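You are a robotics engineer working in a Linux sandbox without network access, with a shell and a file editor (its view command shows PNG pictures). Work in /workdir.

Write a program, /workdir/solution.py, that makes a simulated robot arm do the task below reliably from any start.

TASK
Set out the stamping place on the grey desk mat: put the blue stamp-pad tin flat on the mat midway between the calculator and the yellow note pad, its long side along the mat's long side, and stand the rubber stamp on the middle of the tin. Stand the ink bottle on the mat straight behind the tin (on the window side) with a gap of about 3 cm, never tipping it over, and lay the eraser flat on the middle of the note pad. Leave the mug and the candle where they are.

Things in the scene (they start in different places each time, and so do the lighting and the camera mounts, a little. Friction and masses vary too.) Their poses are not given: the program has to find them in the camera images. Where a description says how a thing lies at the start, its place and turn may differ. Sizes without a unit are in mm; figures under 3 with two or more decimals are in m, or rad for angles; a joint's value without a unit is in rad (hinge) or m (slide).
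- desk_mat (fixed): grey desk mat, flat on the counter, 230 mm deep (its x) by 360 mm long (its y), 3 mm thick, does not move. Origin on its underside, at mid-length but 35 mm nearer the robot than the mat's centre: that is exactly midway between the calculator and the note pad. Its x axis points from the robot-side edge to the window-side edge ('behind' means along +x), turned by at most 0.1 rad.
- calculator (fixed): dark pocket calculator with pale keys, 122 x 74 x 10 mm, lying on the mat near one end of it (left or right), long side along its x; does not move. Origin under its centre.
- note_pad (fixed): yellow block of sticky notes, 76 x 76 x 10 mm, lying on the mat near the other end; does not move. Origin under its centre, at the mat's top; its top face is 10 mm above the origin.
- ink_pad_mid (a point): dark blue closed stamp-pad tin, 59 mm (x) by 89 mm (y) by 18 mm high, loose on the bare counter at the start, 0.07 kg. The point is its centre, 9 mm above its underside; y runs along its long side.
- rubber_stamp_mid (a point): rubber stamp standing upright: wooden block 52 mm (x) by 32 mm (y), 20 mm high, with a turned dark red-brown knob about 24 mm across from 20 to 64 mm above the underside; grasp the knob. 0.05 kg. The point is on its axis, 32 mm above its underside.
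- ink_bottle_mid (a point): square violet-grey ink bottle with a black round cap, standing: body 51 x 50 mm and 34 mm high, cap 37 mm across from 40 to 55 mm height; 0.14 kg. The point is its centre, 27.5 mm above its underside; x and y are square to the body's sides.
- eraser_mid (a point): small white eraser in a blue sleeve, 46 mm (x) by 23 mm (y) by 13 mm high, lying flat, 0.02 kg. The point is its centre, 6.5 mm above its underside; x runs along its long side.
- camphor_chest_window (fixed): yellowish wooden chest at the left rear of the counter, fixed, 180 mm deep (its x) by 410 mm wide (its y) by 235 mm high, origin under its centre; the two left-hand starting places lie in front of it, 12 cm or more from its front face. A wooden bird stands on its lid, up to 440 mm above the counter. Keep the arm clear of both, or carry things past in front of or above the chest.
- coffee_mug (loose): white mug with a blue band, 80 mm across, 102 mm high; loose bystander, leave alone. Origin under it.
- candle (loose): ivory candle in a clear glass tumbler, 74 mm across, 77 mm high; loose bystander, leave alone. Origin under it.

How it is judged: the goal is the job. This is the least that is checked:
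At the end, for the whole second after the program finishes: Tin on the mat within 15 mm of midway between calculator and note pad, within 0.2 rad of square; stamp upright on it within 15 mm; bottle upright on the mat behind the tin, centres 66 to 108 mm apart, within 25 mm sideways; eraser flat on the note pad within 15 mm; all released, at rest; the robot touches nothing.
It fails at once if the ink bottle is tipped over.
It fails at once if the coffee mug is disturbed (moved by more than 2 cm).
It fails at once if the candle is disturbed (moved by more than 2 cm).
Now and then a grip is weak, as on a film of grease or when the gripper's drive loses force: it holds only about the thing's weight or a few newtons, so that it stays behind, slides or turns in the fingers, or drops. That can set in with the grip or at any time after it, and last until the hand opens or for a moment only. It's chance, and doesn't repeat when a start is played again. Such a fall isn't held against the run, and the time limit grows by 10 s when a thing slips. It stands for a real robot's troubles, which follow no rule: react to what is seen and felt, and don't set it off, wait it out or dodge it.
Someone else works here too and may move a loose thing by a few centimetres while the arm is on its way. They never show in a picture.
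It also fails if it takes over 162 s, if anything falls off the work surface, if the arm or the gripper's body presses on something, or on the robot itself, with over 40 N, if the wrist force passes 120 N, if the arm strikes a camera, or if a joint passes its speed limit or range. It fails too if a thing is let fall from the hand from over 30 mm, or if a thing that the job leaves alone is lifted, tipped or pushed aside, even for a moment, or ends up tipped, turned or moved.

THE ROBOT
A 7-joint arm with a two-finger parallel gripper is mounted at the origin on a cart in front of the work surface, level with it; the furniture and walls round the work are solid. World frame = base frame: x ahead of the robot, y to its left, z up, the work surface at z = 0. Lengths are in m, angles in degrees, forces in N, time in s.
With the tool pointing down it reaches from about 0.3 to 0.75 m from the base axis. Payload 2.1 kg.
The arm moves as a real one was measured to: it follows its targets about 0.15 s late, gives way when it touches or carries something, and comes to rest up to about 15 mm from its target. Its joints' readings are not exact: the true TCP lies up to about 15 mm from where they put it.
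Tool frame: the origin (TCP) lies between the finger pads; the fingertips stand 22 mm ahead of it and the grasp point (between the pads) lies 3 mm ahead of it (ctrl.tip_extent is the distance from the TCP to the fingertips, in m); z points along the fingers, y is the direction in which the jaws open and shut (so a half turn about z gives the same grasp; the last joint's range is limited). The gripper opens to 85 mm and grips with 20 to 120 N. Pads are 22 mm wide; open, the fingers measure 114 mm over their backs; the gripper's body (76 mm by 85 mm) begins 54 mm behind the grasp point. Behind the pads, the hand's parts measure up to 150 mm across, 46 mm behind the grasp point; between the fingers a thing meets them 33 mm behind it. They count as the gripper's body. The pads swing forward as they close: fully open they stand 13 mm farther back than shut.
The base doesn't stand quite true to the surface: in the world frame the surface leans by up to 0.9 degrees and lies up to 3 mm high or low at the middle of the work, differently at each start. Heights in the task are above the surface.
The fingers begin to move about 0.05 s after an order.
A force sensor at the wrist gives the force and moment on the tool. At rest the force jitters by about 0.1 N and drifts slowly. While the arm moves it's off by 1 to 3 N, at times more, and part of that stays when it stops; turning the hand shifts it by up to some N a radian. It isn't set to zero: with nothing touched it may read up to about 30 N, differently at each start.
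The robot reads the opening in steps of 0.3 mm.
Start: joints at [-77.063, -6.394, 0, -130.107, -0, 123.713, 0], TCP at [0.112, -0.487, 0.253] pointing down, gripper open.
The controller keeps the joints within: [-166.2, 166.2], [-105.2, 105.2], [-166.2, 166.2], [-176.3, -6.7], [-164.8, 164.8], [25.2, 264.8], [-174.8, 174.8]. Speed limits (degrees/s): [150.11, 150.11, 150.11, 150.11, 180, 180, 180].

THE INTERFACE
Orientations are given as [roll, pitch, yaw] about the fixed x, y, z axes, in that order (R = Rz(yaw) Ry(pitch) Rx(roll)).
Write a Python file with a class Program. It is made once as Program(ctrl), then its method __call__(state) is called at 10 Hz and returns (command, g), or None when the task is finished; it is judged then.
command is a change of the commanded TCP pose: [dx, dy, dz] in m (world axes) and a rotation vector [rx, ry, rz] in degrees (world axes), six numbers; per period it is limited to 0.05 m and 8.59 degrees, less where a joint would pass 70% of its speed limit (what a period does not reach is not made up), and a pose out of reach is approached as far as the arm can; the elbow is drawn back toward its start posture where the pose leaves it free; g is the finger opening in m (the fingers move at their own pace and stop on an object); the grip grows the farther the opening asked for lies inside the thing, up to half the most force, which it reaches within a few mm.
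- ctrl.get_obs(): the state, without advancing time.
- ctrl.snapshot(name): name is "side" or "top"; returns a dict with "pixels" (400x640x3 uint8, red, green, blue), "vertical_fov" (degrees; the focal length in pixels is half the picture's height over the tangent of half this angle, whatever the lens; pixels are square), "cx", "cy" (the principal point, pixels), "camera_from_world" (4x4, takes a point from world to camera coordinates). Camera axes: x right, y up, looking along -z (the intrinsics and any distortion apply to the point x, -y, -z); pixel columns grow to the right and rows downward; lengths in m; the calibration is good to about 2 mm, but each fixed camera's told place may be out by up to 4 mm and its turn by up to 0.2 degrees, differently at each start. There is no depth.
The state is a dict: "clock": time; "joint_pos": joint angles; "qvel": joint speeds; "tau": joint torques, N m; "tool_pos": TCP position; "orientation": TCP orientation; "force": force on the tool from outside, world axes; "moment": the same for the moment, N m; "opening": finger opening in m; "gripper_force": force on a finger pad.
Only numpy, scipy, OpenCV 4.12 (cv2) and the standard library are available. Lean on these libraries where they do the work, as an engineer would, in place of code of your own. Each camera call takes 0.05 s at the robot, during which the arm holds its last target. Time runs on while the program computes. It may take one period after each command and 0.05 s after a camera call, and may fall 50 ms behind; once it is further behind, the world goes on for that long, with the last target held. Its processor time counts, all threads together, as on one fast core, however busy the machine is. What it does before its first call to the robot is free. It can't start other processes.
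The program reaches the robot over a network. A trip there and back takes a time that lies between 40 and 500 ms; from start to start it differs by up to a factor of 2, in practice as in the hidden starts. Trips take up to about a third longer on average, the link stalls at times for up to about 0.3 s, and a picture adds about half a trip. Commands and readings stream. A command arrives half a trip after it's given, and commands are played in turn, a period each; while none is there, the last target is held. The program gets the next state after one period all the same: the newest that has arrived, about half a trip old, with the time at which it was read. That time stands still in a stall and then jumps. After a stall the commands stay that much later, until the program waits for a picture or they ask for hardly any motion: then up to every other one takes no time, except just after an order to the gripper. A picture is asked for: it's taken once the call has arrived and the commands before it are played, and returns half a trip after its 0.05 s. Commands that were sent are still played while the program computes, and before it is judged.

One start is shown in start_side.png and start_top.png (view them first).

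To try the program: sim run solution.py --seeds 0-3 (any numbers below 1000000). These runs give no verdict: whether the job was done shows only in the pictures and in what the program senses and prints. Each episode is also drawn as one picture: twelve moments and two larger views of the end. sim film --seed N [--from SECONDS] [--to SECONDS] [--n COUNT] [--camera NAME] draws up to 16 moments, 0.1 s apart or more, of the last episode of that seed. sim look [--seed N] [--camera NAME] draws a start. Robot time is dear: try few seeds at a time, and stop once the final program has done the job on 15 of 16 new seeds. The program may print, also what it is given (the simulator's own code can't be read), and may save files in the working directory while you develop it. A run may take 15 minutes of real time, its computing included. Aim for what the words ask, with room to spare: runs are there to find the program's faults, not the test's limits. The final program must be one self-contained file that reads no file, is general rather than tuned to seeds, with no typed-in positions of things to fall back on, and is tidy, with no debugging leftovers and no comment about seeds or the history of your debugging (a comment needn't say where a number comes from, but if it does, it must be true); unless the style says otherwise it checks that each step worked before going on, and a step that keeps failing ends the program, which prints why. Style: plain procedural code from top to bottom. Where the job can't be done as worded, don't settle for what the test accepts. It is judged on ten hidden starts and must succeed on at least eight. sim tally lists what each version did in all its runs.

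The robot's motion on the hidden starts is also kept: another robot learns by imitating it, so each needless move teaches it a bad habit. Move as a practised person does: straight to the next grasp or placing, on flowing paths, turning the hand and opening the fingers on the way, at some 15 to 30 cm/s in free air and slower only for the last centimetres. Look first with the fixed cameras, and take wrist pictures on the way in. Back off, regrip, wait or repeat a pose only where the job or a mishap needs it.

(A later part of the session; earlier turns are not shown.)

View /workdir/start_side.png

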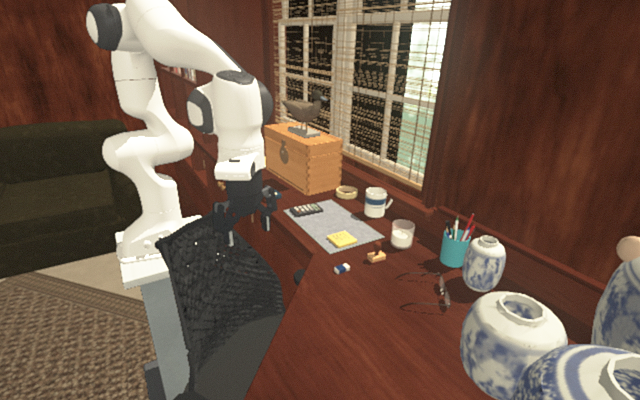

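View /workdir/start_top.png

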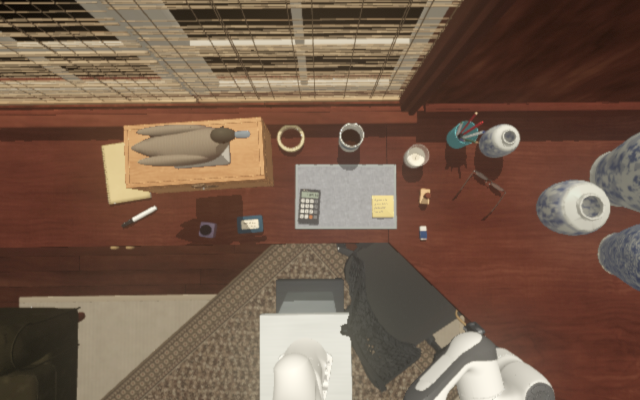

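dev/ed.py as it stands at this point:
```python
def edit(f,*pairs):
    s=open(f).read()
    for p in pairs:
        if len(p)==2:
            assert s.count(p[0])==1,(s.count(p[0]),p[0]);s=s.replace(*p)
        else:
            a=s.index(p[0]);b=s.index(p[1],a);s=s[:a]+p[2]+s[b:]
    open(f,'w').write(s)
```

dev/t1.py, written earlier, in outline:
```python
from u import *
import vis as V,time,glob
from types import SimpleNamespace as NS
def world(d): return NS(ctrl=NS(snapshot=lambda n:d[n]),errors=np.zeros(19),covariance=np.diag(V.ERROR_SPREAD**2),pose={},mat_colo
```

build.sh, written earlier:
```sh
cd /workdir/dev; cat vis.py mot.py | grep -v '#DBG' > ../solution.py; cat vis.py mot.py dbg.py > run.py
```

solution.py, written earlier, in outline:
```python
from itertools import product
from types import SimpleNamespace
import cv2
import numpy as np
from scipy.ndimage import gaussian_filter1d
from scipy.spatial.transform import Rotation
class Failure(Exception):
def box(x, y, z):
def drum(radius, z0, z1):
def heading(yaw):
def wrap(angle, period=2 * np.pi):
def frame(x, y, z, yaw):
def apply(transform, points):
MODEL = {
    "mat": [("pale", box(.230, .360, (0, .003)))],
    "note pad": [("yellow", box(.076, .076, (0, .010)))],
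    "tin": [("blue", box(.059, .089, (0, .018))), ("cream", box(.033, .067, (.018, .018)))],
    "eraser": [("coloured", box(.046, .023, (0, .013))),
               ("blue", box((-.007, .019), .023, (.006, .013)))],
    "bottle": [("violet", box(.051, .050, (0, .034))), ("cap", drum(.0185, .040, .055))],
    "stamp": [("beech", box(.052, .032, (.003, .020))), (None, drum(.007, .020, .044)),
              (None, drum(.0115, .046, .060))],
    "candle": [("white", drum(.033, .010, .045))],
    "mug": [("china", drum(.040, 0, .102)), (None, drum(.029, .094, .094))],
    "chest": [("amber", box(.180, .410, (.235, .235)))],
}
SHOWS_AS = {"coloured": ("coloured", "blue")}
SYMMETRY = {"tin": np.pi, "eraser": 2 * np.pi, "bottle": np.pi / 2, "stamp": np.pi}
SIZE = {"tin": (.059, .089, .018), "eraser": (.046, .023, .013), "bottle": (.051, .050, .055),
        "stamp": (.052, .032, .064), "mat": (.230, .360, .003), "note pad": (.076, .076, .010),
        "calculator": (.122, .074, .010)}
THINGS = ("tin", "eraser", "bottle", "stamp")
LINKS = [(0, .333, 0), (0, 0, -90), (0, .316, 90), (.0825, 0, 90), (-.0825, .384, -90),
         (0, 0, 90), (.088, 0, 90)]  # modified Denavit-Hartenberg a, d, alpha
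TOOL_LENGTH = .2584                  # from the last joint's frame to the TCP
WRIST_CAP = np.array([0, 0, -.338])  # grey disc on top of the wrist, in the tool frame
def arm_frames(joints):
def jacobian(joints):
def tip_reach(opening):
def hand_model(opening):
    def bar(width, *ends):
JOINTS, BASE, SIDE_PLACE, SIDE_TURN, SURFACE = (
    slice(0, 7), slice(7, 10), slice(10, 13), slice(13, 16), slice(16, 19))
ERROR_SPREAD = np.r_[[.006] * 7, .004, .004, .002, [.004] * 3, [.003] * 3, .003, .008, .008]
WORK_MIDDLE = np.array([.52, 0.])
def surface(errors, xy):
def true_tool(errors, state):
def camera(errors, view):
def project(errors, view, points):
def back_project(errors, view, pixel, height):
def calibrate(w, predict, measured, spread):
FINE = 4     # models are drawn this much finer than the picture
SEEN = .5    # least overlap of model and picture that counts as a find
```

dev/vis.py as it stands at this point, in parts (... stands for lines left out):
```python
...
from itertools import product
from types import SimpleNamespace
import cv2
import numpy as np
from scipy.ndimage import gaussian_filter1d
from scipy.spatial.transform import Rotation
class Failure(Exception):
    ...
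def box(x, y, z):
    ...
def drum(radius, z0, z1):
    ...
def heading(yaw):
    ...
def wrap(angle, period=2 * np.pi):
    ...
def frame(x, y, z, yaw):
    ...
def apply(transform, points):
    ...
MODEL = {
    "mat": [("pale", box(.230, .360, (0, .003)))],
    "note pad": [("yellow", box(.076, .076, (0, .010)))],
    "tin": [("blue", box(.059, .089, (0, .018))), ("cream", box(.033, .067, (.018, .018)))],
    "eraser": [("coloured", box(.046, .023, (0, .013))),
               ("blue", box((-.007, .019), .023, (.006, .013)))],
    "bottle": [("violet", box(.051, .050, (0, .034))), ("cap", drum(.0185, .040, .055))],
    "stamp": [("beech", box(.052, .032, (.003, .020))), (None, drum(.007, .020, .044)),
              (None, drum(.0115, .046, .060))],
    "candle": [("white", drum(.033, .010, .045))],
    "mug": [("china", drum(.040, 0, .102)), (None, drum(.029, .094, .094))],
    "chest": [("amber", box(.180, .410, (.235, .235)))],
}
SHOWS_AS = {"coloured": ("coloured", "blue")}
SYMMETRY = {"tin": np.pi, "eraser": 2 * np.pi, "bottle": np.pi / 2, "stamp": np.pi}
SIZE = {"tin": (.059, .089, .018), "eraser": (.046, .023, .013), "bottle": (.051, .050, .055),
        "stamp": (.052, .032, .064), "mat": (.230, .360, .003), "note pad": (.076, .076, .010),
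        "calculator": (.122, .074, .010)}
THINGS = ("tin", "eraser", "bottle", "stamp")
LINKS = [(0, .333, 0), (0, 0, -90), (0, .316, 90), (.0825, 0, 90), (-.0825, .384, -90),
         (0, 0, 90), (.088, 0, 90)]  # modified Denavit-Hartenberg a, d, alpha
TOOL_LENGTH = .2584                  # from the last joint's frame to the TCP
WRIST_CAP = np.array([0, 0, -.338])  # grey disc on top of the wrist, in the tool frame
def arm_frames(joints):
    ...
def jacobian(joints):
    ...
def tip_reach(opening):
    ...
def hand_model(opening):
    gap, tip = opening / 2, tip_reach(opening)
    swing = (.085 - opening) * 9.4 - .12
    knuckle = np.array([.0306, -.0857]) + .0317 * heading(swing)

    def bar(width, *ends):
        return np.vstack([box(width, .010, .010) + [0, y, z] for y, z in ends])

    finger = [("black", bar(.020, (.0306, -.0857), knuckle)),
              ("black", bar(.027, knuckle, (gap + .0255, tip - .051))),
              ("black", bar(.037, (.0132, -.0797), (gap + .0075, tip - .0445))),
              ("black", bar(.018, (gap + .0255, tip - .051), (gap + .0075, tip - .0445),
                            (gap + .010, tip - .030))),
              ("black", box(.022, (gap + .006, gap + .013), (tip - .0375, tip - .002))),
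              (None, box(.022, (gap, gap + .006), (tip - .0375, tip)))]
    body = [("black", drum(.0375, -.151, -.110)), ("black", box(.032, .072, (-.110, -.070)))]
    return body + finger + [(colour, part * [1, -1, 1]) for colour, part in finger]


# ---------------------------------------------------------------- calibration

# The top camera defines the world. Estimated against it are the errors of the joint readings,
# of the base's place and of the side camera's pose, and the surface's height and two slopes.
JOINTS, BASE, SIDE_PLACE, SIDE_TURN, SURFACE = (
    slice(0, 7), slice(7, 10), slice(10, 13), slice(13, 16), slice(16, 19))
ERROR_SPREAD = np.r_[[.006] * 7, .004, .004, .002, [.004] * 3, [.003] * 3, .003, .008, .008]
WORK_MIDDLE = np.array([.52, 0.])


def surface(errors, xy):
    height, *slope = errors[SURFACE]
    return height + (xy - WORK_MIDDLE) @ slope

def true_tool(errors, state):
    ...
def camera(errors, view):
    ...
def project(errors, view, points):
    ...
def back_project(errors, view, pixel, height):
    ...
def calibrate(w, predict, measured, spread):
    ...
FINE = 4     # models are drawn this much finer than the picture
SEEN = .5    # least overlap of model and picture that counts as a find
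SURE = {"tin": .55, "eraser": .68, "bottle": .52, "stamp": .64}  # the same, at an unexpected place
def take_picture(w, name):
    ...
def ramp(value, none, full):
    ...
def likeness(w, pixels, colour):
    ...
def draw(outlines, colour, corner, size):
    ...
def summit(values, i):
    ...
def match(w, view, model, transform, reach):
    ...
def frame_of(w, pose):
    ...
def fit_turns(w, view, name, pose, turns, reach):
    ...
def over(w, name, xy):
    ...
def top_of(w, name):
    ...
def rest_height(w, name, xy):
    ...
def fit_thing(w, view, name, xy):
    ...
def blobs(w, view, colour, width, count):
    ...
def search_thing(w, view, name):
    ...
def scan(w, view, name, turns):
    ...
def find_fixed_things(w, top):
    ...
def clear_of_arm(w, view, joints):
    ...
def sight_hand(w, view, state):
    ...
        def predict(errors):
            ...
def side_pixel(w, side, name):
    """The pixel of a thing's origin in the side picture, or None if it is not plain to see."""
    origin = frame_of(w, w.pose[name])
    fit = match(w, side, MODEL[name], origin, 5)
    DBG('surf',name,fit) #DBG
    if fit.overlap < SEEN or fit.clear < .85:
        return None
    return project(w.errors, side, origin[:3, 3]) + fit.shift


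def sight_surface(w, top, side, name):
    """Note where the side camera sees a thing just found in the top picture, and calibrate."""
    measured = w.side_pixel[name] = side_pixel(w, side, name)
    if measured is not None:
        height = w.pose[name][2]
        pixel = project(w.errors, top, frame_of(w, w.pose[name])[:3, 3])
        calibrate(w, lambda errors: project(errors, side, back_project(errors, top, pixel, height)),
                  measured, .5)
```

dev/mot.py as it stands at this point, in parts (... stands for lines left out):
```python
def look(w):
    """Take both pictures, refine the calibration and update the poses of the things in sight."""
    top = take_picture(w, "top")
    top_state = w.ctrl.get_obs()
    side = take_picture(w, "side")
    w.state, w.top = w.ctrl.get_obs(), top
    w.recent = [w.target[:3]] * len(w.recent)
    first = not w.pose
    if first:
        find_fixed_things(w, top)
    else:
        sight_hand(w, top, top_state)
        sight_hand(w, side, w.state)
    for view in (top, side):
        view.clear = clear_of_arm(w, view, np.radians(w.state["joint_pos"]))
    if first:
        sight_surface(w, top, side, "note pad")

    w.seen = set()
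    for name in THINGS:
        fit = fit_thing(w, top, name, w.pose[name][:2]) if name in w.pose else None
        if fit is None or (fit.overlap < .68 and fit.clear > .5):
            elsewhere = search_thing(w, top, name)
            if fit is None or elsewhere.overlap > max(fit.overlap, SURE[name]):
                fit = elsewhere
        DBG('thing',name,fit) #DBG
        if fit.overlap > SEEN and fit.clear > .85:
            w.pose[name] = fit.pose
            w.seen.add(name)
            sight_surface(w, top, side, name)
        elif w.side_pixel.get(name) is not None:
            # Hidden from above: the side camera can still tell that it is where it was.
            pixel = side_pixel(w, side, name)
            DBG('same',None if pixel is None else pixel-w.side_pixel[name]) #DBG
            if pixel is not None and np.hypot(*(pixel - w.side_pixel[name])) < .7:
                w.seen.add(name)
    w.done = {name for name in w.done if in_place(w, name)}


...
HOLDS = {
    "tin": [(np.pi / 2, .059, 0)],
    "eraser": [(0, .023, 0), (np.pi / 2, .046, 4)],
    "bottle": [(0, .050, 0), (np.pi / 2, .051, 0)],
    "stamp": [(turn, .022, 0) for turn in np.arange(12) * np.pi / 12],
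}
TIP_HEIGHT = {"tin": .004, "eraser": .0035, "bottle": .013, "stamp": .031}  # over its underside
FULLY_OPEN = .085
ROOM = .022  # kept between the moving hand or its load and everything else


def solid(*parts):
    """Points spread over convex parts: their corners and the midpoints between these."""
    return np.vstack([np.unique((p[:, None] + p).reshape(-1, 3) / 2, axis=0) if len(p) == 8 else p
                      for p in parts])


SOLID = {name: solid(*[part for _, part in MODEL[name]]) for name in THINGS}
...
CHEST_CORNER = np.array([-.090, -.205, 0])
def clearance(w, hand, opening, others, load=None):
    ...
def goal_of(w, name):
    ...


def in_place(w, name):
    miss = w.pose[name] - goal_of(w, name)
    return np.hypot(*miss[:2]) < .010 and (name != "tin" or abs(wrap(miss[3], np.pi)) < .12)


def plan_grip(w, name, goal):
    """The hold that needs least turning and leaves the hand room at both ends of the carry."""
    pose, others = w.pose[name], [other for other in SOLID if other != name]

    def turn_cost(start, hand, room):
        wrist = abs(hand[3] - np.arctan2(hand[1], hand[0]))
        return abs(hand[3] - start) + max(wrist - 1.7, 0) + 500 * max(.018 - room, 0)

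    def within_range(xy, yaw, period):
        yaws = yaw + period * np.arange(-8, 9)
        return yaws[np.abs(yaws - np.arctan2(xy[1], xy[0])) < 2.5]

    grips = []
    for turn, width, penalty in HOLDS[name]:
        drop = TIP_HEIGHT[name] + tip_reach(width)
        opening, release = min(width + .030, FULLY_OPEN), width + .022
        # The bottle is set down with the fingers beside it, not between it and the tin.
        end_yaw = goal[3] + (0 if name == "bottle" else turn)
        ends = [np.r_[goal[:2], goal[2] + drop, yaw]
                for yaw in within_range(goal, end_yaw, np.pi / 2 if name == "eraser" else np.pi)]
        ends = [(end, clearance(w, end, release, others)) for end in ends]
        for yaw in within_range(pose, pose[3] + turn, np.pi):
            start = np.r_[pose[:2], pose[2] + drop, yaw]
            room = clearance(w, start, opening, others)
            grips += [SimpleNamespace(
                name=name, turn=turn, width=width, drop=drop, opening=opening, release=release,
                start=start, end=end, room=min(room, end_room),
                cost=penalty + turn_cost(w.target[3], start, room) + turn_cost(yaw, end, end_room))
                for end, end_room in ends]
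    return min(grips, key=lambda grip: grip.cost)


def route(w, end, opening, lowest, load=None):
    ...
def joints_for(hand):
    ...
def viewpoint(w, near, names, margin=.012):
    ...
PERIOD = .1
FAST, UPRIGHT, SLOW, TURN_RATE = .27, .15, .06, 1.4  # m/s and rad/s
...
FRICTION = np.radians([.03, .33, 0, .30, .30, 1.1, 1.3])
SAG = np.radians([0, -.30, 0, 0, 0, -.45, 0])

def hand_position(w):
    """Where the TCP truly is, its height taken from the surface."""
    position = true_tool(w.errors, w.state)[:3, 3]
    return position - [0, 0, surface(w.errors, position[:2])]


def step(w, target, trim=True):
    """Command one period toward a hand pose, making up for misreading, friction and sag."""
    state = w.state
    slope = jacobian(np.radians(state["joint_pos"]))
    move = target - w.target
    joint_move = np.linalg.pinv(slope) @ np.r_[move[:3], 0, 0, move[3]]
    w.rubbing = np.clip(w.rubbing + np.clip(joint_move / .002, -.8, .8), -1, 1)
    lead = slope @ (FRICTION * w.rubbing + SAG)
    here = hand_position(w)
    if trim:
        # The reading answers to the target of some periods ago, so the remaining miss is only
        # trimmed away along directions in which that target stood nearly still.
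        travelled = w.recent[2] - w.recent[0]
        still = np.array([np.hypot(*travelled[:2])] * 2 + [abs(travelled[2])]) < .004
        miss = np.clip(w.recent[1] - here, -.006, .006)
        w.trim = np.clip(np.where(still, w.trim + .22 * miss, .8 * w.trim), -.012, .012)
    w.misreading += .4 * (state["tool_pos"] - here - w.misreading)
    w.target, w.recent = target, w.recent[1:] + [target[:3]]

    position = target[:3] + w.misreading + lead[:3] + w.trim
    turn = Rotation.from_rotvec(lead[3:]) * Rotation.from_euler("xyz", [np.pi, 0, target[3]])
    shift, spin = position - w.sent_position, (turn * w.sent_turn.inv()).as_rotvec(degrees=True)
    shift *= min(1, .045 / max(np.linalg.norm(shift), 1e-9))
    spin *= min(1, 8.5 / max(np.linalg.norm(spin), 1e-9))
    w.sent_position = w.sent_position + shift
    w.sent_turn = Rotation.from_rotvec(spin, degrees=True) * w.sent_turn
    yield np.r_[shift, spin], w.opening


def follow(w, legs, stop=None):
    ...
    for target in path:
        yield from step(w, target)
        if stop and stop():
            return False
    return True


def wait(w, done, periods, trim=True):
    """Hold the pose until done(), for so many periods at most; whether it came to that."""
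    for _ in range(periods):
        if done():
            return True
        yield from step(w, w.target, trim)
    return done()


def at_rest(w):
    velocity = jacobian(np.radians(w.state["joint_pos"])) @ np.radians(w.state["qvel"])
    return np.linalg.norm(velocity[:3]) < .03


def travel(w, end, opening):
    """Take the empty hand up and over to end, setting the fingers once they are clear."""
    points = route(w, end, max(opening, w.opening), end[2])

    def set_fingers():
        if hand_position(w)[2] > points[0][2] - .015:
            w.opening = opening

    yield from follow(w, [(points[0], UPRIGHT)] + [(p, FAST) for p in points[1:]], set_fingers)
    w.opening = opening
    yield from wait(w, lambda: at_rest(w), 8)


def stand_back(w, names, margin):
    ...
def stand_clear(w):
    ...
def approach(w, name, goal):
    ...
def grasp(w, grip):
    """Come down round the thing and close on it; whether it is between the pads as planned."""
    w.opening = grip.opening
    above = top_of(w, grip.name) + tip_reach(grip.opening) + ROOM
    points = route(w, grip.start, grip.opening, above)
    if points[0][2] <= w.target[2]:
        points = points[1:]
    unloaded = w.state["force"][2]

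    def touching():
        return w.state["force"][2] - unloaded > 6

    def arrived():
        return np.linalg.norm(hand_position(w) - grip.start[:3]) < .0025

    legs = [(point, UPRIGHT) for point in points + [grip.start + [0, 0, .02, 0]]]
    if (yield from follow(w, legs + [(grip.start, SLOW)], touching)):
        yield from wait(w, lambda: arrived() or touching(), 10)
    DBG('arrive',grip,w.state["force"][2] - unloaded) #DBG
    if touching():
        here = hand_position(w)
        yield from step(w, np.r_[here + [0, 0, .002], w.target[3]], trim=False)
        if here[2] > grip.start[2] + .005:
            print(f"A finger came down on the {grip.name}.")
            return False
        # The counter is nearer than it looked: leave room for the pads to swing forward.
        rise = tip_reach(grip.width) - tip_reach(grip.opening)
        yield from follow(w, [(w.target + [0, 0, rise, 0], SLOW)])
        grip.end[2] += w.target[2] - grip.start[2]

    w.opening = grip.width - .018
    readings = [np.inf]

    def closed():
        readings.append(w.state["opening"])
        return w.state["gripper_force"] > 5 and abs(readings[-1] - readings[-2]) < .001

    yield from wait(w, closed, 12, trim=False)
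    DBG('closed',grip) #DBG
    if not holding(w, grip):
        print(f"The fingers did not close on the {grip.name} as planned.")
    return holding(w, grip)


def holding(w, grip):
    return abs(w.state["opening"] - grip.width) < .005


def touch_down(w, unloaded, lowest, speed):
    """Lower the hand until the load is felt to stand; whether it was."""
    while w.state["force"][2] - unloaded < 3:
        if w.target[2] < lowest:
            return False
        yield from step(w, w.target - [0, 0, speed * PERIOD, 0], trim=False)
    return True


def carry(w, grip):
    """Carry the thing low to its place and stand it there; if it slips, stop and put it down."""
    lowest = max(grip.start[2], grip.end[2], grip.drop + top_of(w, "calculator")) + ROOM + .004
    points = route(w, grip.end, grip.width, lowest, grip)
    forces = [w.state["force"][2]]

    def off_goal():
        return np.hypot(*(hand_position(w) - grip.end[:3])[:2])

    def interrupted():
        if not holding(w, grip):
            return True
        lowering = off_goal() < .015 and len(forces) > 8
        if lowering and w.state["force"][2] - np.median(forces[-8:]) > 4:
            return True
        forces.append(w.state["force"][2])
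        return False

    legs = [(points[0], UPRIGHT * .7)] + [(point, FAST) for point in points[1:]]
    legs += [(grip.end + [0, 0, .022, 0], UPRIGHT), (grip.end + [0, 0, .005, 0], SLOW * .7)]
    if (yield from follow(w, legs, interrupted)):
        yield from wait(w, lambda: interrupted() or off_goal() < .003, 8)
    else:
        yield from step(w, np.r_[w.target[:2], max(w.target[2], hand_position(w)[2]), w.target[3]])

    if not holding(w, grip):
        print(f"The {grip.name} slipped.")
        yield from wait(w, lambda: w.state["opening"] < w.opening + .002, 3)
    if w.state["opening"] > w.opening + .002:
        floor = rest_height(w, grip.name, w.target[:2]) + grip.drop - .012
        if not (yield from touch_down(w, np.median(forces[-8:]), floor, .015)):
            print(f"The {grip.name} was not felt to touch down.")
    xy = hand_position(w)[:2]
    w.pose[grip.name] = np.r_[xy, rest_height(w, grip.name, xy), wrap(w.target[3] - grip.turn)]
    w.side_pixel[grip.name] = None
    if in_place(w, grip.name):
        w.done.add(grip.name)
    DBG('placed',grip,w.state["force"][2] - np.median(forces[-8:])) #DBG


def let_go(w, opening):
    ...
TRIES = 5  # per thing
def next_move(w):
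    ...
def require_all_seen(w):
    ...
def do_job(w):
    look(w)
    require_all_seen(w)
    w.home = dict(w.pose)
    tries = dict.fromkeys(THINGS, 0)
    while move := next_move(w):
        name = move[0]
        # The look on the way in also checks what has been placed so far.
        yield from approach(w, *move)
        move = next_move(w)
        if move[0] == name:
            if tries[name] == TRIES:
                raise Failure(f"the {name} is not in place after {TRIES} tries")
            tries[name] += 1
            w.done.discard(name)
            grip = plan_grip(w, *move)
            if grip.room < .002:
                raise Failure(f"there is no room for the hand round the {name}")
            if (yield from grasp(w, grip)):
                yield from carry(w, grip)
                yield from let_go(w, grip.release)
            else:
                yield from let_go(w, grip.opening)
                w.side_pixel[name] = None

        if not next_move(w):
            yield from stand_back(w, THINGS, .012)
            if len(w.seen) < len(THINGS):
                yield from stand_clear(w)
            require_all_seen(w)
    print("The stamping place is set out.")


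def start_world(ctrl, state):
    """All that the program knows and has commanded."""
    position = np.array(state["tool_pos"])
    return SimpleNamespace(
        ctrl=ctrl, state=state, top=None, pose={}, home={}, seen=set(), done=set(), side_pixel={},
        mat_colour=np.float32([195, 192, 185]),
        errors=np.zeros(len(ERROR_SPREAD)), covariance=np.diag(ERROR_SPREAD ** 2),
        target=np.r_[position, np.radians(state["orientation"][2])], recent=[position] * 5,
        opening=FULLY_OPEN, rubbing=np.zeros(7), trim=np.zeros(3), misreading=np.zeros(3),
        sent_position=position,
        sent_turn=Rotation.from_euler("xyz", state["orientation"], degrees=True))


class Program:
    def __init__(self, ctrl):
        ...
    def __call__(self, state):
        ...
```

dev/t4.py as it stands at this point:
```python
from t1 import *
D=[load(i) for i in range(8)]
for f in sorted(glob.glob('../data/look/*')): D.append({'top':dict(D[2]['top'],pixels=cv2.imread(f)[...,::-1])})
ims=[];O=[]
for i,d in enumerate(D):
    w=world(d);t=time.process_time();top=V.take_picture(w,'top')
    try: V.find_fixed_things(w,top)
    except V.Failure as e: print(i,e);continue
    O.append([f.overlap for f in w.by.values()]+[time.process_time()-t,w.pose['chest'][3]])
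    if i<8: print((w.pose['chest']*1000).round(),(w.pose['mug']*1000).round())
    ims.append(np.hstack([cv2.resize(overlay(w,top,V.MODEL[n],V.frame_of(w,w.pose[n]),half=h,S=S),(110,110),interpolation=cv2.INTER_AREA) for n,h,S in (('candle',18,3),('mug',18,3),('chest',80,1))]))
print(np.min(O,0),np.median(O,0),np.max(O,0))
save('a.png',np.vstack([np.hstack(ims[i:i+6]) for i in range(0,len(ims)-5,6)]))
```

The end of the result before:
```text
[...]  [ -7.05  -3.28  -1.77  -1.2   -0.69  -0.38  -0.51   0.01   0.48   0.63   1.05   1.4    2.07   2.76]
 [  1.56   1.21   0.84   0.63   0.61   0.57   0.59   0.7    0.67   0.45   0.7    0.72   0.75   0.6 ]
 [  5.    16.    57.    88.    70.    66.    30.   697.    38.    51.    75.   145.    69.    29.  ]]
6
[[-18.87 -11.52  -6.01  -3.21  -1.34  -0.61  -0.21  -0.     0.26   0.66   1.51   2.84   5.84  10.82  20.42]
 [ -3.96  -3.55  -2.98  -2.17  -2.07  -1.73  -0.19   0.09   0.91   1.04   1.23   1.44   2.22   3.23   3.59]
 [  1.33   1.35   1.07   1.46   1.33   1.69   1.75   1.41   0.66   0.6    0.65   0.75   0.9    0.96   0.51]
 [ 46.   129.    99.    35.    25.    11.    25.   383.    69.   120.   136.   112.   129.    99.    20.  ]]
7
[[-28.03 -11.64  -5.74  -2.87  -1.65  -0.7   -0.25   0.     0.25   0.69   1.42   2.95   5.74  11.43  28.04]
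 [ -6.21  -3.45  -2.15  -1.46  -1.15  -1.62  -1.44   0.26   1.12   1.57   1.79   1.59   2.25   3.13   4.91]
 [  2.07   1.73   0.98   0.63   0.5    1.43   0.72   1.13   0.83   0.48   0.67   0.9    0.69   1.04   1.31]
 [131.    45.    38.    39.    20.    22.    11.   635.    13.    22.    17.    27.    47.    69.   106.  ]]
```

```bash
cd /workdir/dev; python3 - <<'E'
from ed import edit
edit('vis.py',('-.338])','-.334])'),
('WORK_MIDDLE = ','USUAL_ERRORS = np.r_[-.003, .008, .009, 0, .022, -.001, np.zeros(13)]\nWORK_MIDDLE = '),
('[.006] * 7','[.005] * 7'),
('''    if fit.overlap < SEEN or fit.clear < .85:
        return None''','''    if fit.overlap < .35 or fit.clear < .7 or np.abs(fit.shift).max() > 4:
        return None'''),
('''    measured = w.side_pixel[name] = side_pixel(w, side, name)
    if measured is not None:
''','''    before, measured = w.side_pixel.get(name), side_pixel(w, side, name)
    w.side_pixel[name] = measured
    if measured is not None and before is None:
'''))
edit('mot.py',
('''        sight_hand(w, top, top_state)
        sight_hand(w, side, w.state)
''','''        w.covariance[BASE, BASE] += .0007 ** 2 * np.eye(3)  # recent sightings count most
        for view, state in ((top, top_state), (side, w.state)):
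            if hand_speed(state) < .04:
                sight_hand(w, view, state)
'''),
('def at_rest','def travel',''),
('lambda: at_rest(w), 8)','lambda: hand_speed(w.state) < .03 and off_target(w) < .015, 10)'),
('def step(w','''def hand_speed(state):
    velocity = jacobian(np.radians(state["joint_pos"])) @ np.radians(state["qvel"])
    return np.linalg.norm(velocity[:3])


def off_target(w):
    """How far the hand is to the side of its target."""
    return np.hypot(*(hand_position(w) - w.target[:3])[:2])


def step(w'''),
('def step(w, target, trim=True):','def step(w, target, trim=(1, 1, 1)):'),
('''    if trim:
''','''    w.misreading +=''','''
    # What miss remains is trimmed away along the chosen axes, once the motion has slowed. The
    # reading answers to the target of some periods ago and to a trim that is still taking effect.
    travelled = w.recent[2] - w.recent[0]
    slow = (np.hypot(*travelled[:2]) < .004) & (abs(travelled[2]) < np.array([.016, .016, .004]))
    w.trim_felt += .2 * (w.trim - w.trim_felt)
    miss = np.clip(w.recent[1] - here - (w.trim - w.trim_felt), -.005, .005)
    w.trim = np.clip(w.trim + np.where(slow, .4 * miss, -.2 * w.trim) * trim, -.012, .012)
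'''),
('def wait(w, done, periods, trim=True):','def wait(w, done, periods, trim=(1, 1, 1)):'),
('trim=np.zeros(3), misreading=np.zeros(3),\n        sent_position=position,','misreading=np.zeros(3),\n        trim=np.zeros(3), trim_felt=np.zeros(3), sent_position=position,'),
('errors=np.zeros(len(ERROR_SPREAD))','errors=USUAL_ERRORS'),
('def touch_down','def carry','''def touch_down(w, unloaded, height):
    """Lower the hand until the load is felt to stand, at about this height; whether it was."""
    while w.state["force"][2] - unloaded < (2 if hand_position(w)[2] < height + .006 else 3.5):
        if w.target[2] < height - .014:
            return False
        fall = .004 if w.target[2] > height + .02 else .0015
        yield from step(w, w.target - [0, 0, fall, 0], trim=(1, 1, 0))
    return True


'''),
('''        floor = rest''','''            print(f"The {grip.name} was not''','''        height = rest_height(w, grip.name, w.target[:2]) + grip.drop
        if not (yield from touch_down(w, np.median(forces[-8:]), height)):
'''),
('''    def off_goal():''','''    def interrupted''',''),
('lowering = off_goal() < .015 and len(forces) > 8','lowering = np.hypot(*(hand_position(w) - grip.end[:3])[:2]) < .015 and len(forces) > 8'),
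('off_goal() < .003, 8','off_target(w) < .004, 8'),
('''        grip.end[2] += w.target[2] - grip.start[2]
''',''),
('''    DBG('closed',grip)''','''    higher = hand_position(w)[2] - grip.start[2]
    grip.drop, grip.end[2] = grip.drop + higher, grip.end[2] + higher
    DBG('closed',grip)'''),
('''    legs = [(point, UPRIGHT) for point in points + [grip''','''        yield from wait(w, lambda: arrived''','''    legs = [(point, UPRIGHT) for point in points]
    legs += [(grip.start + [0, 0, .02, 0], SLOW if grip.room < TIGHT else UPRIGHT), (grip.start, SLOW)]
    if (yield from follow(w, legs, touching)):
'''),
('< .0025\n','< .003\n'),
('(points[0], UPRIGHT * .7)]','(points[0], SLOW if grip.room < TIGHT else UPRIGHT * .7)]'),
('everything else\n','everything else\nTIGHT = .014  # with less room than this at a grasp, the hand opens less and moves slowly\n'),
('''def plan_grip(w, name, goal):
    """The hold that needs least turning and leaves the hand room at both ends of the carry."""''','''def possible_grips(w, name, goal, spare, along):
    """All holds with this spare opening and offset along the pads, costed by turning and room."""'''),
('min(width + .030, FULLY_OPEN)','min(width + spare, FULLY_OPEN)'),
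('np.r_[goal[:2], goal[2] + drop, yaw]','np.r_[goal[:2] + along * heading(yaw), goal[2] + drop, yaw]'),
('np.r_[pose[:2], pose[2] + drop, yaw]','np.r_[pose[:2] + along * heading(yaw), pose[2] + drop, yaw]'),
('start=start, end=end,','along=along, start=start, end=end,'),
('''    return min(grips, key=lambda grip: grip.cost)
''','''    return grips


def plan_grip(w, name, goal):
    """The hold that needs least turning and leaves the hand room at both ends of the carry."""
    grips = possible_grips(w, name, goal, .032, 0)
    if max(grip.room for grip in grips) < TIGHT:
        for along in (0, -.022, .022) if name == "tin" else (0,):
            grips += possible_grips(w, name, goal, .016, along)
    return min(grips, key=lambda grip: grip.cost + 50 * abs(grip.along))
'''),
('xy = hand_position(w)[:2]\n','xy = hand_position(w)[:2] - grip.along * heading(w.target[3])\n'),
('grip.room < .002','grip.room < 0'),('> .32]','> .34]'))
s=open('mot.py').read().replace('trim=False','trim=0');open('mot.py','w').write(s)
E
sh build.sh; cat > t9.py <<'E'
from t1 import *
import sys;sys.path.append('..');import solution as S
D=[load(i) for i in range(8)];st=D[0]['st'];rng=np.random.default_rng(0);R=[];M=[]
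for f in sorted(glob.glob('../data/look/*')): D.append({'top':dict(D[2]['top'],pixels=cv2.imread(f)[...,::-1]),'side':D[2]['side']})
for d in D:
    w=S.start_world(NS(snapshot=lambda n:d[n],get_obs=lambda:st),st);S.look(w);assert len(w.seen)==4;r=[];m=[]
    for n in S.THINGS:
        g=S.goal_of(w,n);r.append(S.plan_grip(w,n,g).room);p=w.pose[n];k=[]
        for a in range(6): w.pose[n]=p+np.r_[.03*S.heading(a*1.05),0,0];k.append(S.plan_grip(w,n,g).room)
        m.append(k);w.pose[n]=g
    R.append(r);M.append(m)
print(np.sort(R,0)[:6]*1000,(np.array(M)<.003).mean((0,2)))
E
python3 t9.py; cd ..;  rm data/r_*; sim run dev/run.py --seeds 5-8; cat > dev/sh.sh <<'E'
for f in ${@:-/workdir/data/r_*.txt}; do echo $f; sed -E 's/\[[^]]*\] [0-9.]+\/[0-9.]+//g; s/\| (tin|era|bot|sta) 0\.[6-9].\/1.00//g; s/jaw \[[^]]*\]//; s/cpu.*//' $f; done
E
sh dev/sh.sh
```

```text
[[ 0.48 10.3   0.1   8.06]
 [ 8.44 14.83  3.36 19.32]
 [ 8.49 15.59 15.84 22.75]
 [11.54 16.5  16.57 25.41]
 [12.3  17.26 17.54 26.9 ]
 [13.16 18.73 18.33 26.9 ]] [0.09 0.02 0.03 0.01]
seed 5: ran (47.69 s, 0.87 s of it while the program computed)
  peaks (forces smoothed over 0.04 s; joint_speed as a share of its limit): {'wrist_N': 11.07, 'joint_speed': 0.46}
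  printed:
    The stamping place is set out.
    36417 tin [ 1.5 -3.4] eraser [ 1.8 -1.2] bottle [-1.7  1.5] stamp [-0.7  5.1] yaw -0.037
seed 6: ran (45.39 s, 0.72 s of it while the program computed)
  peaks (forces smoothed over 0.04 s; joint_speed as a share of its limit): {'wrist_N': 11.84, 'joint_speed': 0.34}
  printed:
    The stamping place is set out.
    65906 tin [ 3.3 -2.1] eraser [-2.8  2.1] bottle [4.8 1.6] stamp [0.6 1.6] yaw -0.035
seed 7: ran (45.64 s, 0.79 s of it while the program computed)
  peaks (forces smoothed over 0.04 s; joint_speed as a share of its limit): {'wrist_N': 13.11, 'joint_speed': 0.31}
  printed:
    The stamping place is set out.
    58606 tin [ 3.1 -2.6] eraser [-0.8  2.4] bottle [-0.5  2.3] stamp [-0.4  0.1] yaw 0.010
seed 8: ran (54.23 s, 1.09 s of it while the program computed)
  peaks (forces smoothed over 0.04 s; joint_speed as a share of its limit): {'wrist_N': 11.89, 'joint_speed': 0.37}; upsets: ['ink_pad was moved 16 mm at 3.5 s']
  printed:
    The stamping place is set out.
    37746 tin [3.3 0.4] eraser [ 2.3 -0.2] bottle [-0.7  1.4] stamp [-0.7 -0. ] yaw -0.038
seed 5 drawn, picture: /workdir/pics/film_21_5.png
seed 6 drawn, picture: /workdir/pics/film_21_6.png
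seed 7 drawn, picture: /workdir/pics/film_21_7.png
seed 8 drawn, picture: /workdir/pics/film_21_8.png
4 run
/workdir/data/r_36417.txt
 
4.7 top [-0.6  0.6] 0.86 | side [-0.2 -1.9] 0.77 || tin 0.00/0.02same [0.5 0.3]| era 0.27/0.20same [-0.7  0.5] 
6.4 arrive tin [ 560.7 -407.1   21.1  -92.7] [ 0.6 -1.2  2.6] F 0.1 room 16 mis [-1.  -8.9 -2.2]
6.9 closed 58.0 68N [ 1.7 -1.7  1.3]
10.5 placed [ 1.6 -0.7 -1.3] F 2.8 op 58.0 yaw -0.1
13.4 top [0.3 0.3] 0.86 | side [-0.4  0.7] 0.78 | <<seen-hand [ 0. -2.]  >>| era 0.00/0.00same [-0.9  0.5] 
15.3 top [0. 0.] 0.88 | side [ 0.2 -0. ] 0.79 | 
17.8 arrive eraser [ 443.5 -401.8   25.5 -154.7] [0.1 0.3 2.5] F -0.2 room 69 mis [-0.1 -7.3 -1.3]
18.3 closed 21.0 59N [ 0.3 -0.4  0.2]
21.6 placed [ 0.2 -0.5 -4. ] F 3.0 op 23.1 yaw -0.7
25.4 top [-0.8 -0.1] 0.86 | side [0.3 0.8] 0.72 | <<seen-hand [ 1.5 -0.7]  >>| sta 0.83/0.94 
27.9 arrive bottle [457.3 206.6  32.    4.1] [-1.6  0.2  2.5] F 0.2 room 42 mis [ 5.4 -5.5  8.2]
28.4 closed 48.8 62N [3.2 0.8 3.7]
32.1 placed [0.5 0.  1.9] F 3.3 op 48.8 yaw 0.5
36.5 top [ 1.2 -0.4] 0.86 | side [-0.2  0.5] 0.76 | <<seen-hand [-2.2  0.7]  >> 
38.7 arrive stamp [472.4 337.7  53.1  -8.3] [-2.  -2.1  0. ] F -0.0 room 26 mis [ 7.  -4.6 12.5]
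39.4 closed 20.0 59N [-0.1  1.1 -0.6]
43.3 placed [-2.3  1.2  2.2] F 3.0 op 20.0 yaw 0.4
46.2 top [ 0.6 -0.3] 0.81 | side [-0.2  0.3] 0.75 | <<seen-hand [1.6 3.2]  >> 
/workdir/data/r_37746.txt
 
4.9 top [0.7 0.8] 0.87 | side [-0.6 -0.3] 0.81 || tin 0.00/0.04same [-0.5 -2.4]| sta 0.00/0.44same [-0.  0.] 
6.8 top [-0.2 -0.6] 0.88 | side [ 0.2 -0.2] 0.78 || sta 0.00/0.00same [-0.  0.] 
9.5 arrive tin [ 602.7 -344.1   21.1    7.8] [-0.2 -0.5  2.5] F 0.1 room 44 mis [ 0.4 -6.9  5.3]
10.0 closed 57.6 68N [ 1.  -1.1  1.3]
14.0 placed [ 2.9 -0.3  0.3] F 3.0 op 57.6 yaw -1.5
18.5 top [-0.   0.4] 0.87 | side [-0.2  0.8] 0.78 | <<seen-hand [0.2 0.9]  >>| era 0.00/0.00same None 
20.2 top [-0.8  0.5] 0.86 | side [0.1 0.1] 0.78 | 
22.6 arrive eraser [463.2 436.2  25.5  80.8] [-0.  -0.4  2.4] F -0.3 room 27 mis [ 9.2 -2.9  4.4]
23.1 closed 21.0 59N [0.4 0.2 0.4]
28.8 placed [ 1.3 -0.7 -0.4] F 3.0 op 21.0 yaw 0.6
32.7 top [ 0.3 -0.1] 0.87 | side [0.4 0.1] 0.78 | <<seen-hand [0.9 0.5]  >>| bot 0.00/0.23same [-0.1 -0. ] 
34.4 arrive bottle [503.  191.3  31.8 107.8] [-0.9 -0.2  2. ] F -0.1 room 15 mis [ 5.7 -4.   3.8]
34.9 closed 48.8 64N [2.7 0.2 2.2]
38.7 placed [ 0.3 -0.   0.2] F 3.5 op 48.8 yaw 1.8
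42.5 top [-0.3 -0. ] 0.89 | side [-0.  -0.9] 0.80 | <<seen-hand [-0.8  1.4]  >>| sta 0.00/0.22same None 
44.2 top [0.1 0.4] 0.89 | side [0.2 0.1] 0.82 | 
46.5 arrive stamp [ 332.8 -411.2   53.1    9.6] [-1.4  1.1  1.1] F -0.2 room 32 mis [-1.4 -4.8  5.6]
47.0 closed 20.0 59N [ 1.4 -0.7  0.5]
50.5 placed [-0.3 -0.5  1. ] F 2.6 op 19.7 yaw -0.6
52.8 top [-0.1 -0. ] 0.83 | side [0.1 0.3] 0.79 | <<seen-hand [-0.2  0.3]  >> 
/workdir/data/r_58606.txt
 
4.4 top [-0.1 -0.2] 0.88 | side [-0.1 -0.1] 0.77 || tin 0.00/0.16same [-0.1  0.2]| bot 0.00/0.00same [-0.3 -0.1] 
6.2 arrive tin [ 539.5 -377.6   21.1   20.6] [ 1.4 -0.7  2.1] F 0.2 room 52 mis [-1.8 -7.5  2.7]
6.7 closed 58.0 65N [ 2.  -1.2  1.2]
10.2 placed [ 1.9 -0.3  0.7] F 3.8 op 58.0 yaw -1.4
14.3 top [0.1 0.9] 0.87 | side [-0.  1.] 0.74 | <<seen-hand [ 1.7 -2.6]  >>| era 0.00/0.00same [-0.   0.4] 
15.9 arrive eraser [445.4 411.2  25.5  85. ] [-1.4 -1.8  1.5] F -0.1 room 26 mis [ 8.6 -2.7 11.7]
16.5 closed 20.3 59N [1.5 1.5 1.2]
21.0 placed [1.  0.5 0.4] F 6.1 op 20.3 yaw 1.2
24.8 top [-0.   0.2] 0.88 | side [ 0.2 -0.4] 0.77 | <<seen-hand [-1.8  1.9]  >>| bot 0.00/0.00same [ 0.  -0.2] 
26.3 arrive bottle [ 432.6 -411.1   32.    30.5] [-1.7  1.4  1.9] F 0.5 room 43 mis [-2.3 -6.2  3.3]
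26.8 closed 48.5 66N [ 3.2 -0.9  2.5]
30.4 placed [0.6 0.2 2.5] F 2.8 op 48.5 yaw -0.1
33.8 top [-0.9  0.4] 0.85 | side [0.1 0.7] 0.76 | <<seen-hand [-1.6  2.2]  >>| sta 0.08/0.07same None 
35.5 top [ 0.2 -0.2] 0.84 | side [0.2 0.2] 0.78 | 
37.9 arrive stamp [492.9 227.3  53.1  -9.3] [-2.  -0.5  1.2] F 0.2 room 31 mis [ 6.  -4.9 10.7]
38.4 closed 20.0 59N [1.3 0.5 1.4]
41.8 placed [-1.1  0.   0.3] F 3.2 op 20.0 yaw 0.5
44.2 top [0.3 0. ] 0.86 | side [-0.6 -0.1] 0.76 | <<seen-hand [0.2 0.3]  >> 
/workdir/data/r_65906.txt
 
4.7 top [ 0.9 -0.1] 0.88 | side [-0.5 -0.2] 0.74 || tin 0.64/0.12same [0.1 0.1] 
6.5 arrive tin [ 442.7 -418.1   21.1    7.1] [ 1.6 -0.7  2.3] F -0.3 room 104 mis [-1.6 -4.9  5.9]
7.0 closed 58.0 68N [ 2.1 -1.6  1.1]
10.5 placed [ 1.3 -0.1 -1.6] F 7.8 op 58.0 yaw -1.5
14.0 top [-0.7 -0.7] 0.88 | side [ 0.  -0.1] 0.75 | <<seen-hand [ 1.3 -2. ]  >>| era 0.00/0.00same [0.1 0.1] 
15.8 arrive eraser [ 587.5 -403.5   23.1  -11.8] [ 0.9 -1.   1.7] F 0.3 room 14 mis [-2.1 -6.5  6.8]
16.4 closed 43.7 62N [ 1.6 -1.4 -0. ]
19.1 placed [-1.4  1.5  0.3] F 2.1 op 43.7 yaw 1.7
24.0 top [0.1 1.3] 0.88 | side [0.3 0.1] 0.76 | <<seen-hand [-1.   0.4]  >>| bot 0.00/0.00same [-0.   0.3] 
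25.6 arrive bottle [505.  407.   31.8 -68.8] [-1.3 -2.5  0.2] F 0.3 room 16 mis [ 8.1 -2.2  8.8]
26.1 closed 48.8 66N [0.7 0.8 1.3]
31.4 placed [ 0.7 -0.1  0.2] F 4.4 op 48.8 yaw 0.4
35.3 top [-0.7  0.2] 0.86 | side [0.3 1. ] 0.75 | <<seen-hand [4.8 1.6]  >>| sta 0.00/0.00same [-0.   0.1] 
36.7 arrive stamp [483.9 283.7  53.1  -8.4] [-2.2 -0.2  1.6] F 0.2 room 33 mis [ 6.2 -3.3  9.6]
37.3 closed 20.0 58N [-0.4 -1.2  0.7]
41.2 placed [-0.9  0.8  0.7] F 3.2 op 20.0 yaw 0.7
43.9 top [ 0.3 -0. ] 0.88 | side [-0.1  0.1] 0.72 || tin 0.68/0.99 <<seen-hand [2.3 0.6]  >>
```

View /workdir/pics/film_21_8.png

```bash
cd /workdir/dev; grep -h -B4 "same None" ../data/r_*.txt | grep top; cat > t10.py <<'E'
from t1 import *
rows=[]
for id,t,k in ((36417,13.4,'eraser'),(37746,18.5,'eraser'),(37746,42.5,'stamp'),(58606,33.8,'stamp')):
  log,shots,ev,home=pickle.load(open('../data/r_%s.pkl'%id,'rb'));S=shots[1::2];i=int(np.argmin([abs(s[2]['clock']-t) for s in S]));r=[]
  for n,d,st,pose,err in (S[i-1],S[i]):
    w=world({n:d});w.errors=S[i][4];r.append(overlay(w,V.take_picture(w,n),V.MODEL[k][:1],V.frame_of(w,home[k]),half=25,S=8))
  rows.append(np.vstack(r))
save('b.png',np.hstack(rows))
E
python3 t10.py
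```

View /workdir/pics/b.png

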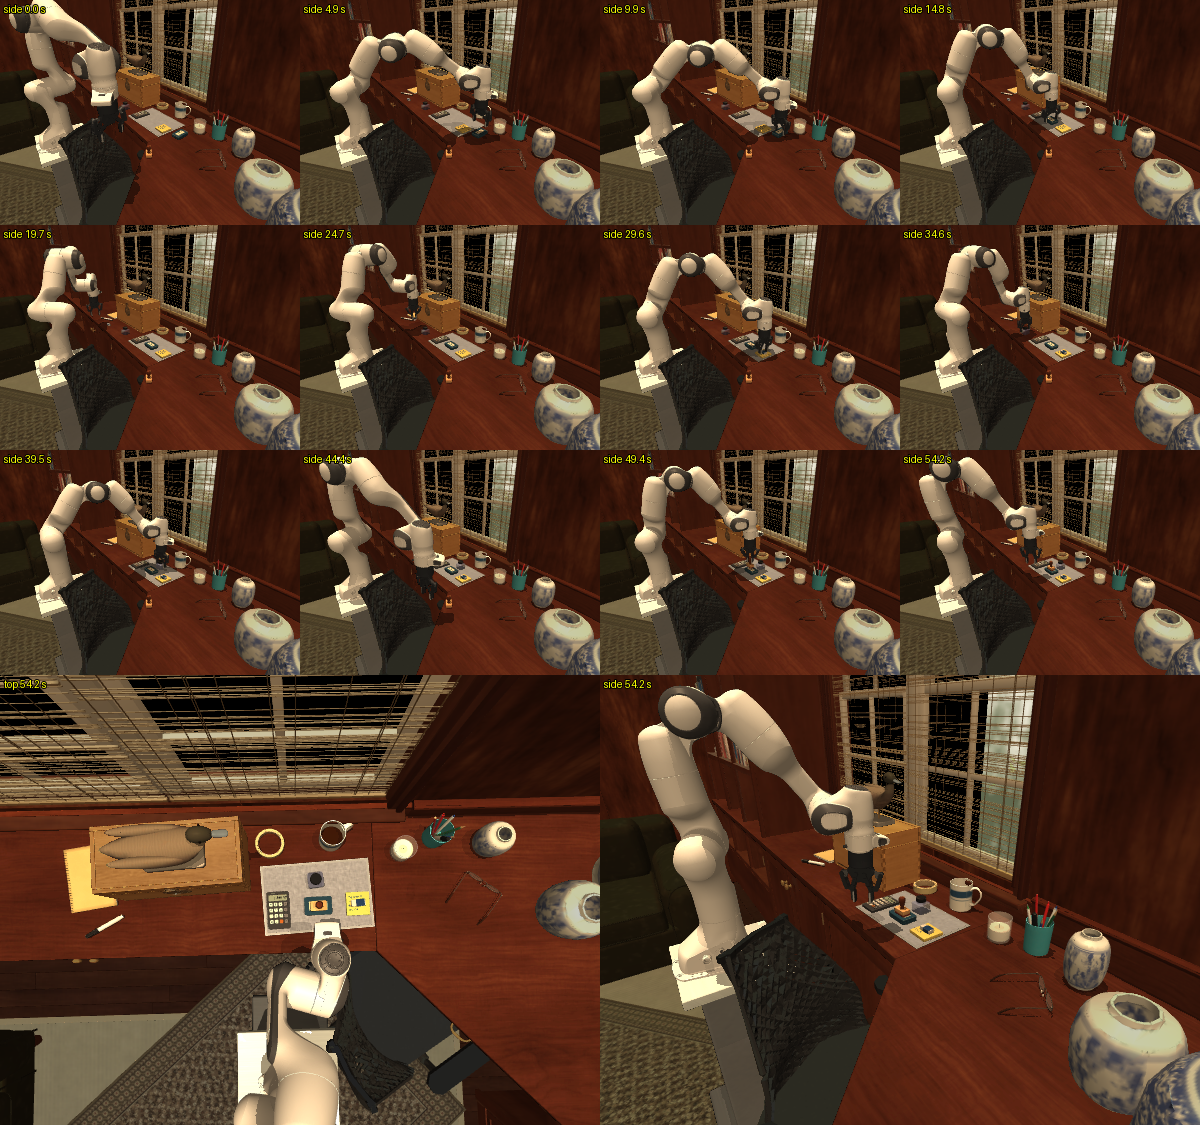

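```text
6.8 top [-0.2 -0.6] 0.88 | side [ 0.2 -0.2] 0.78 || tin 0.81/1.00[0.4 0.5] 0.66/1.0| era 0.84/1.00[-0.  0.] 0.39/1.0| bot 0.66/1.00[ 0.1 -0.1] 0.39/1.0| sta 0.00/0.00[-0.  -0.6] 0.61/1.0same [-0.  0.] cpu 0.12
18.5 top [-0.   0.4] 0.87 | side [-0.2  0.8] 0.78 || tin 0.82/1.00 <<seen-hand [0.2 0.9] jaw [-1.  -0.1] >>[0.2 0.6] 0.51/1.0| era 0.00/0.00[-0.   0.2] 0.23/1.0same None| bot 0.66/1.00[-0.1 -0.3] 0.43/1.0| sta 0.77/1.00[-0.1 -0.6] 0.59/1.0 cpu 0.12
32.7 top [ 0.3 -0.1] 0.87 | side [0.4 0.1] 0.78 || tin 0.82/1.00[-0.4  0.4] 0.53/1.0| era 0.75/1.00 <<seen-hand [0.9 0.5] jaw [-1.  -0.1] >>[-1.1  0.2] 0.48/1.0| bot 0.00/0.23[-0.2 -0.4] 0.47/1.0same [-0.1 -0. ]| sta 0.76/1.00[ 0.1 -0.5] 0.61/1.0 cpu 0.09
42.5 top [-0.3 -0. ] 0.89 | side [-0.  -0.9] 0.80 || tin 0.82/1.00[-0.8 -0.4] 0.00/0.1| era 0.74/1.00[-0.2  0.8] 0.50/0.9| bot 0.64/1.00 <<seen-hand [-0.8  1.4] jaw [-0.1  1. ] >>[ 0.4 -0.3] 0.59/0.8| sta 0.00/0.22[0.1 0. ] 0.29/1.0same None cpu 0.13
24.8 top [-0.   0.2] 0.88 | side [ 0.2 -0.4] 0.77 || tin 0.84/1.00[0.3 0.5] 0.65/0.8| era 0.75/1.00 <<seen-hand [-1.8  1.9] jaw [0.1 1. ] >>[-0.5 -0.1] 0.57/1.0| bot 0.00/0.00[-0.3 -0.5] 0.56/1.0same [ 0.  -0.2]| sta 0.81/1.00[ 0.2 -0.9] 0.40/1.0 cpu 0.07
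33.8 top [-0.9  0.4] 0.85 | side [0.1 0.7] 0.76 || tin 0.84/1.00[0.1 0.5] 0.62/1.0| era 0.75/1.00[-0.5 -0.1] 0.57/1.0| bot 0.65/1.00 <<seen-hand [-1.6  2.2] jaw [0.1 1. ] >>[ 0.3 -0.6] 0.57/1.0| sta 0.08/0.07[ 0.  -0.4] 0.09/1.0same None cpu 0.12
```

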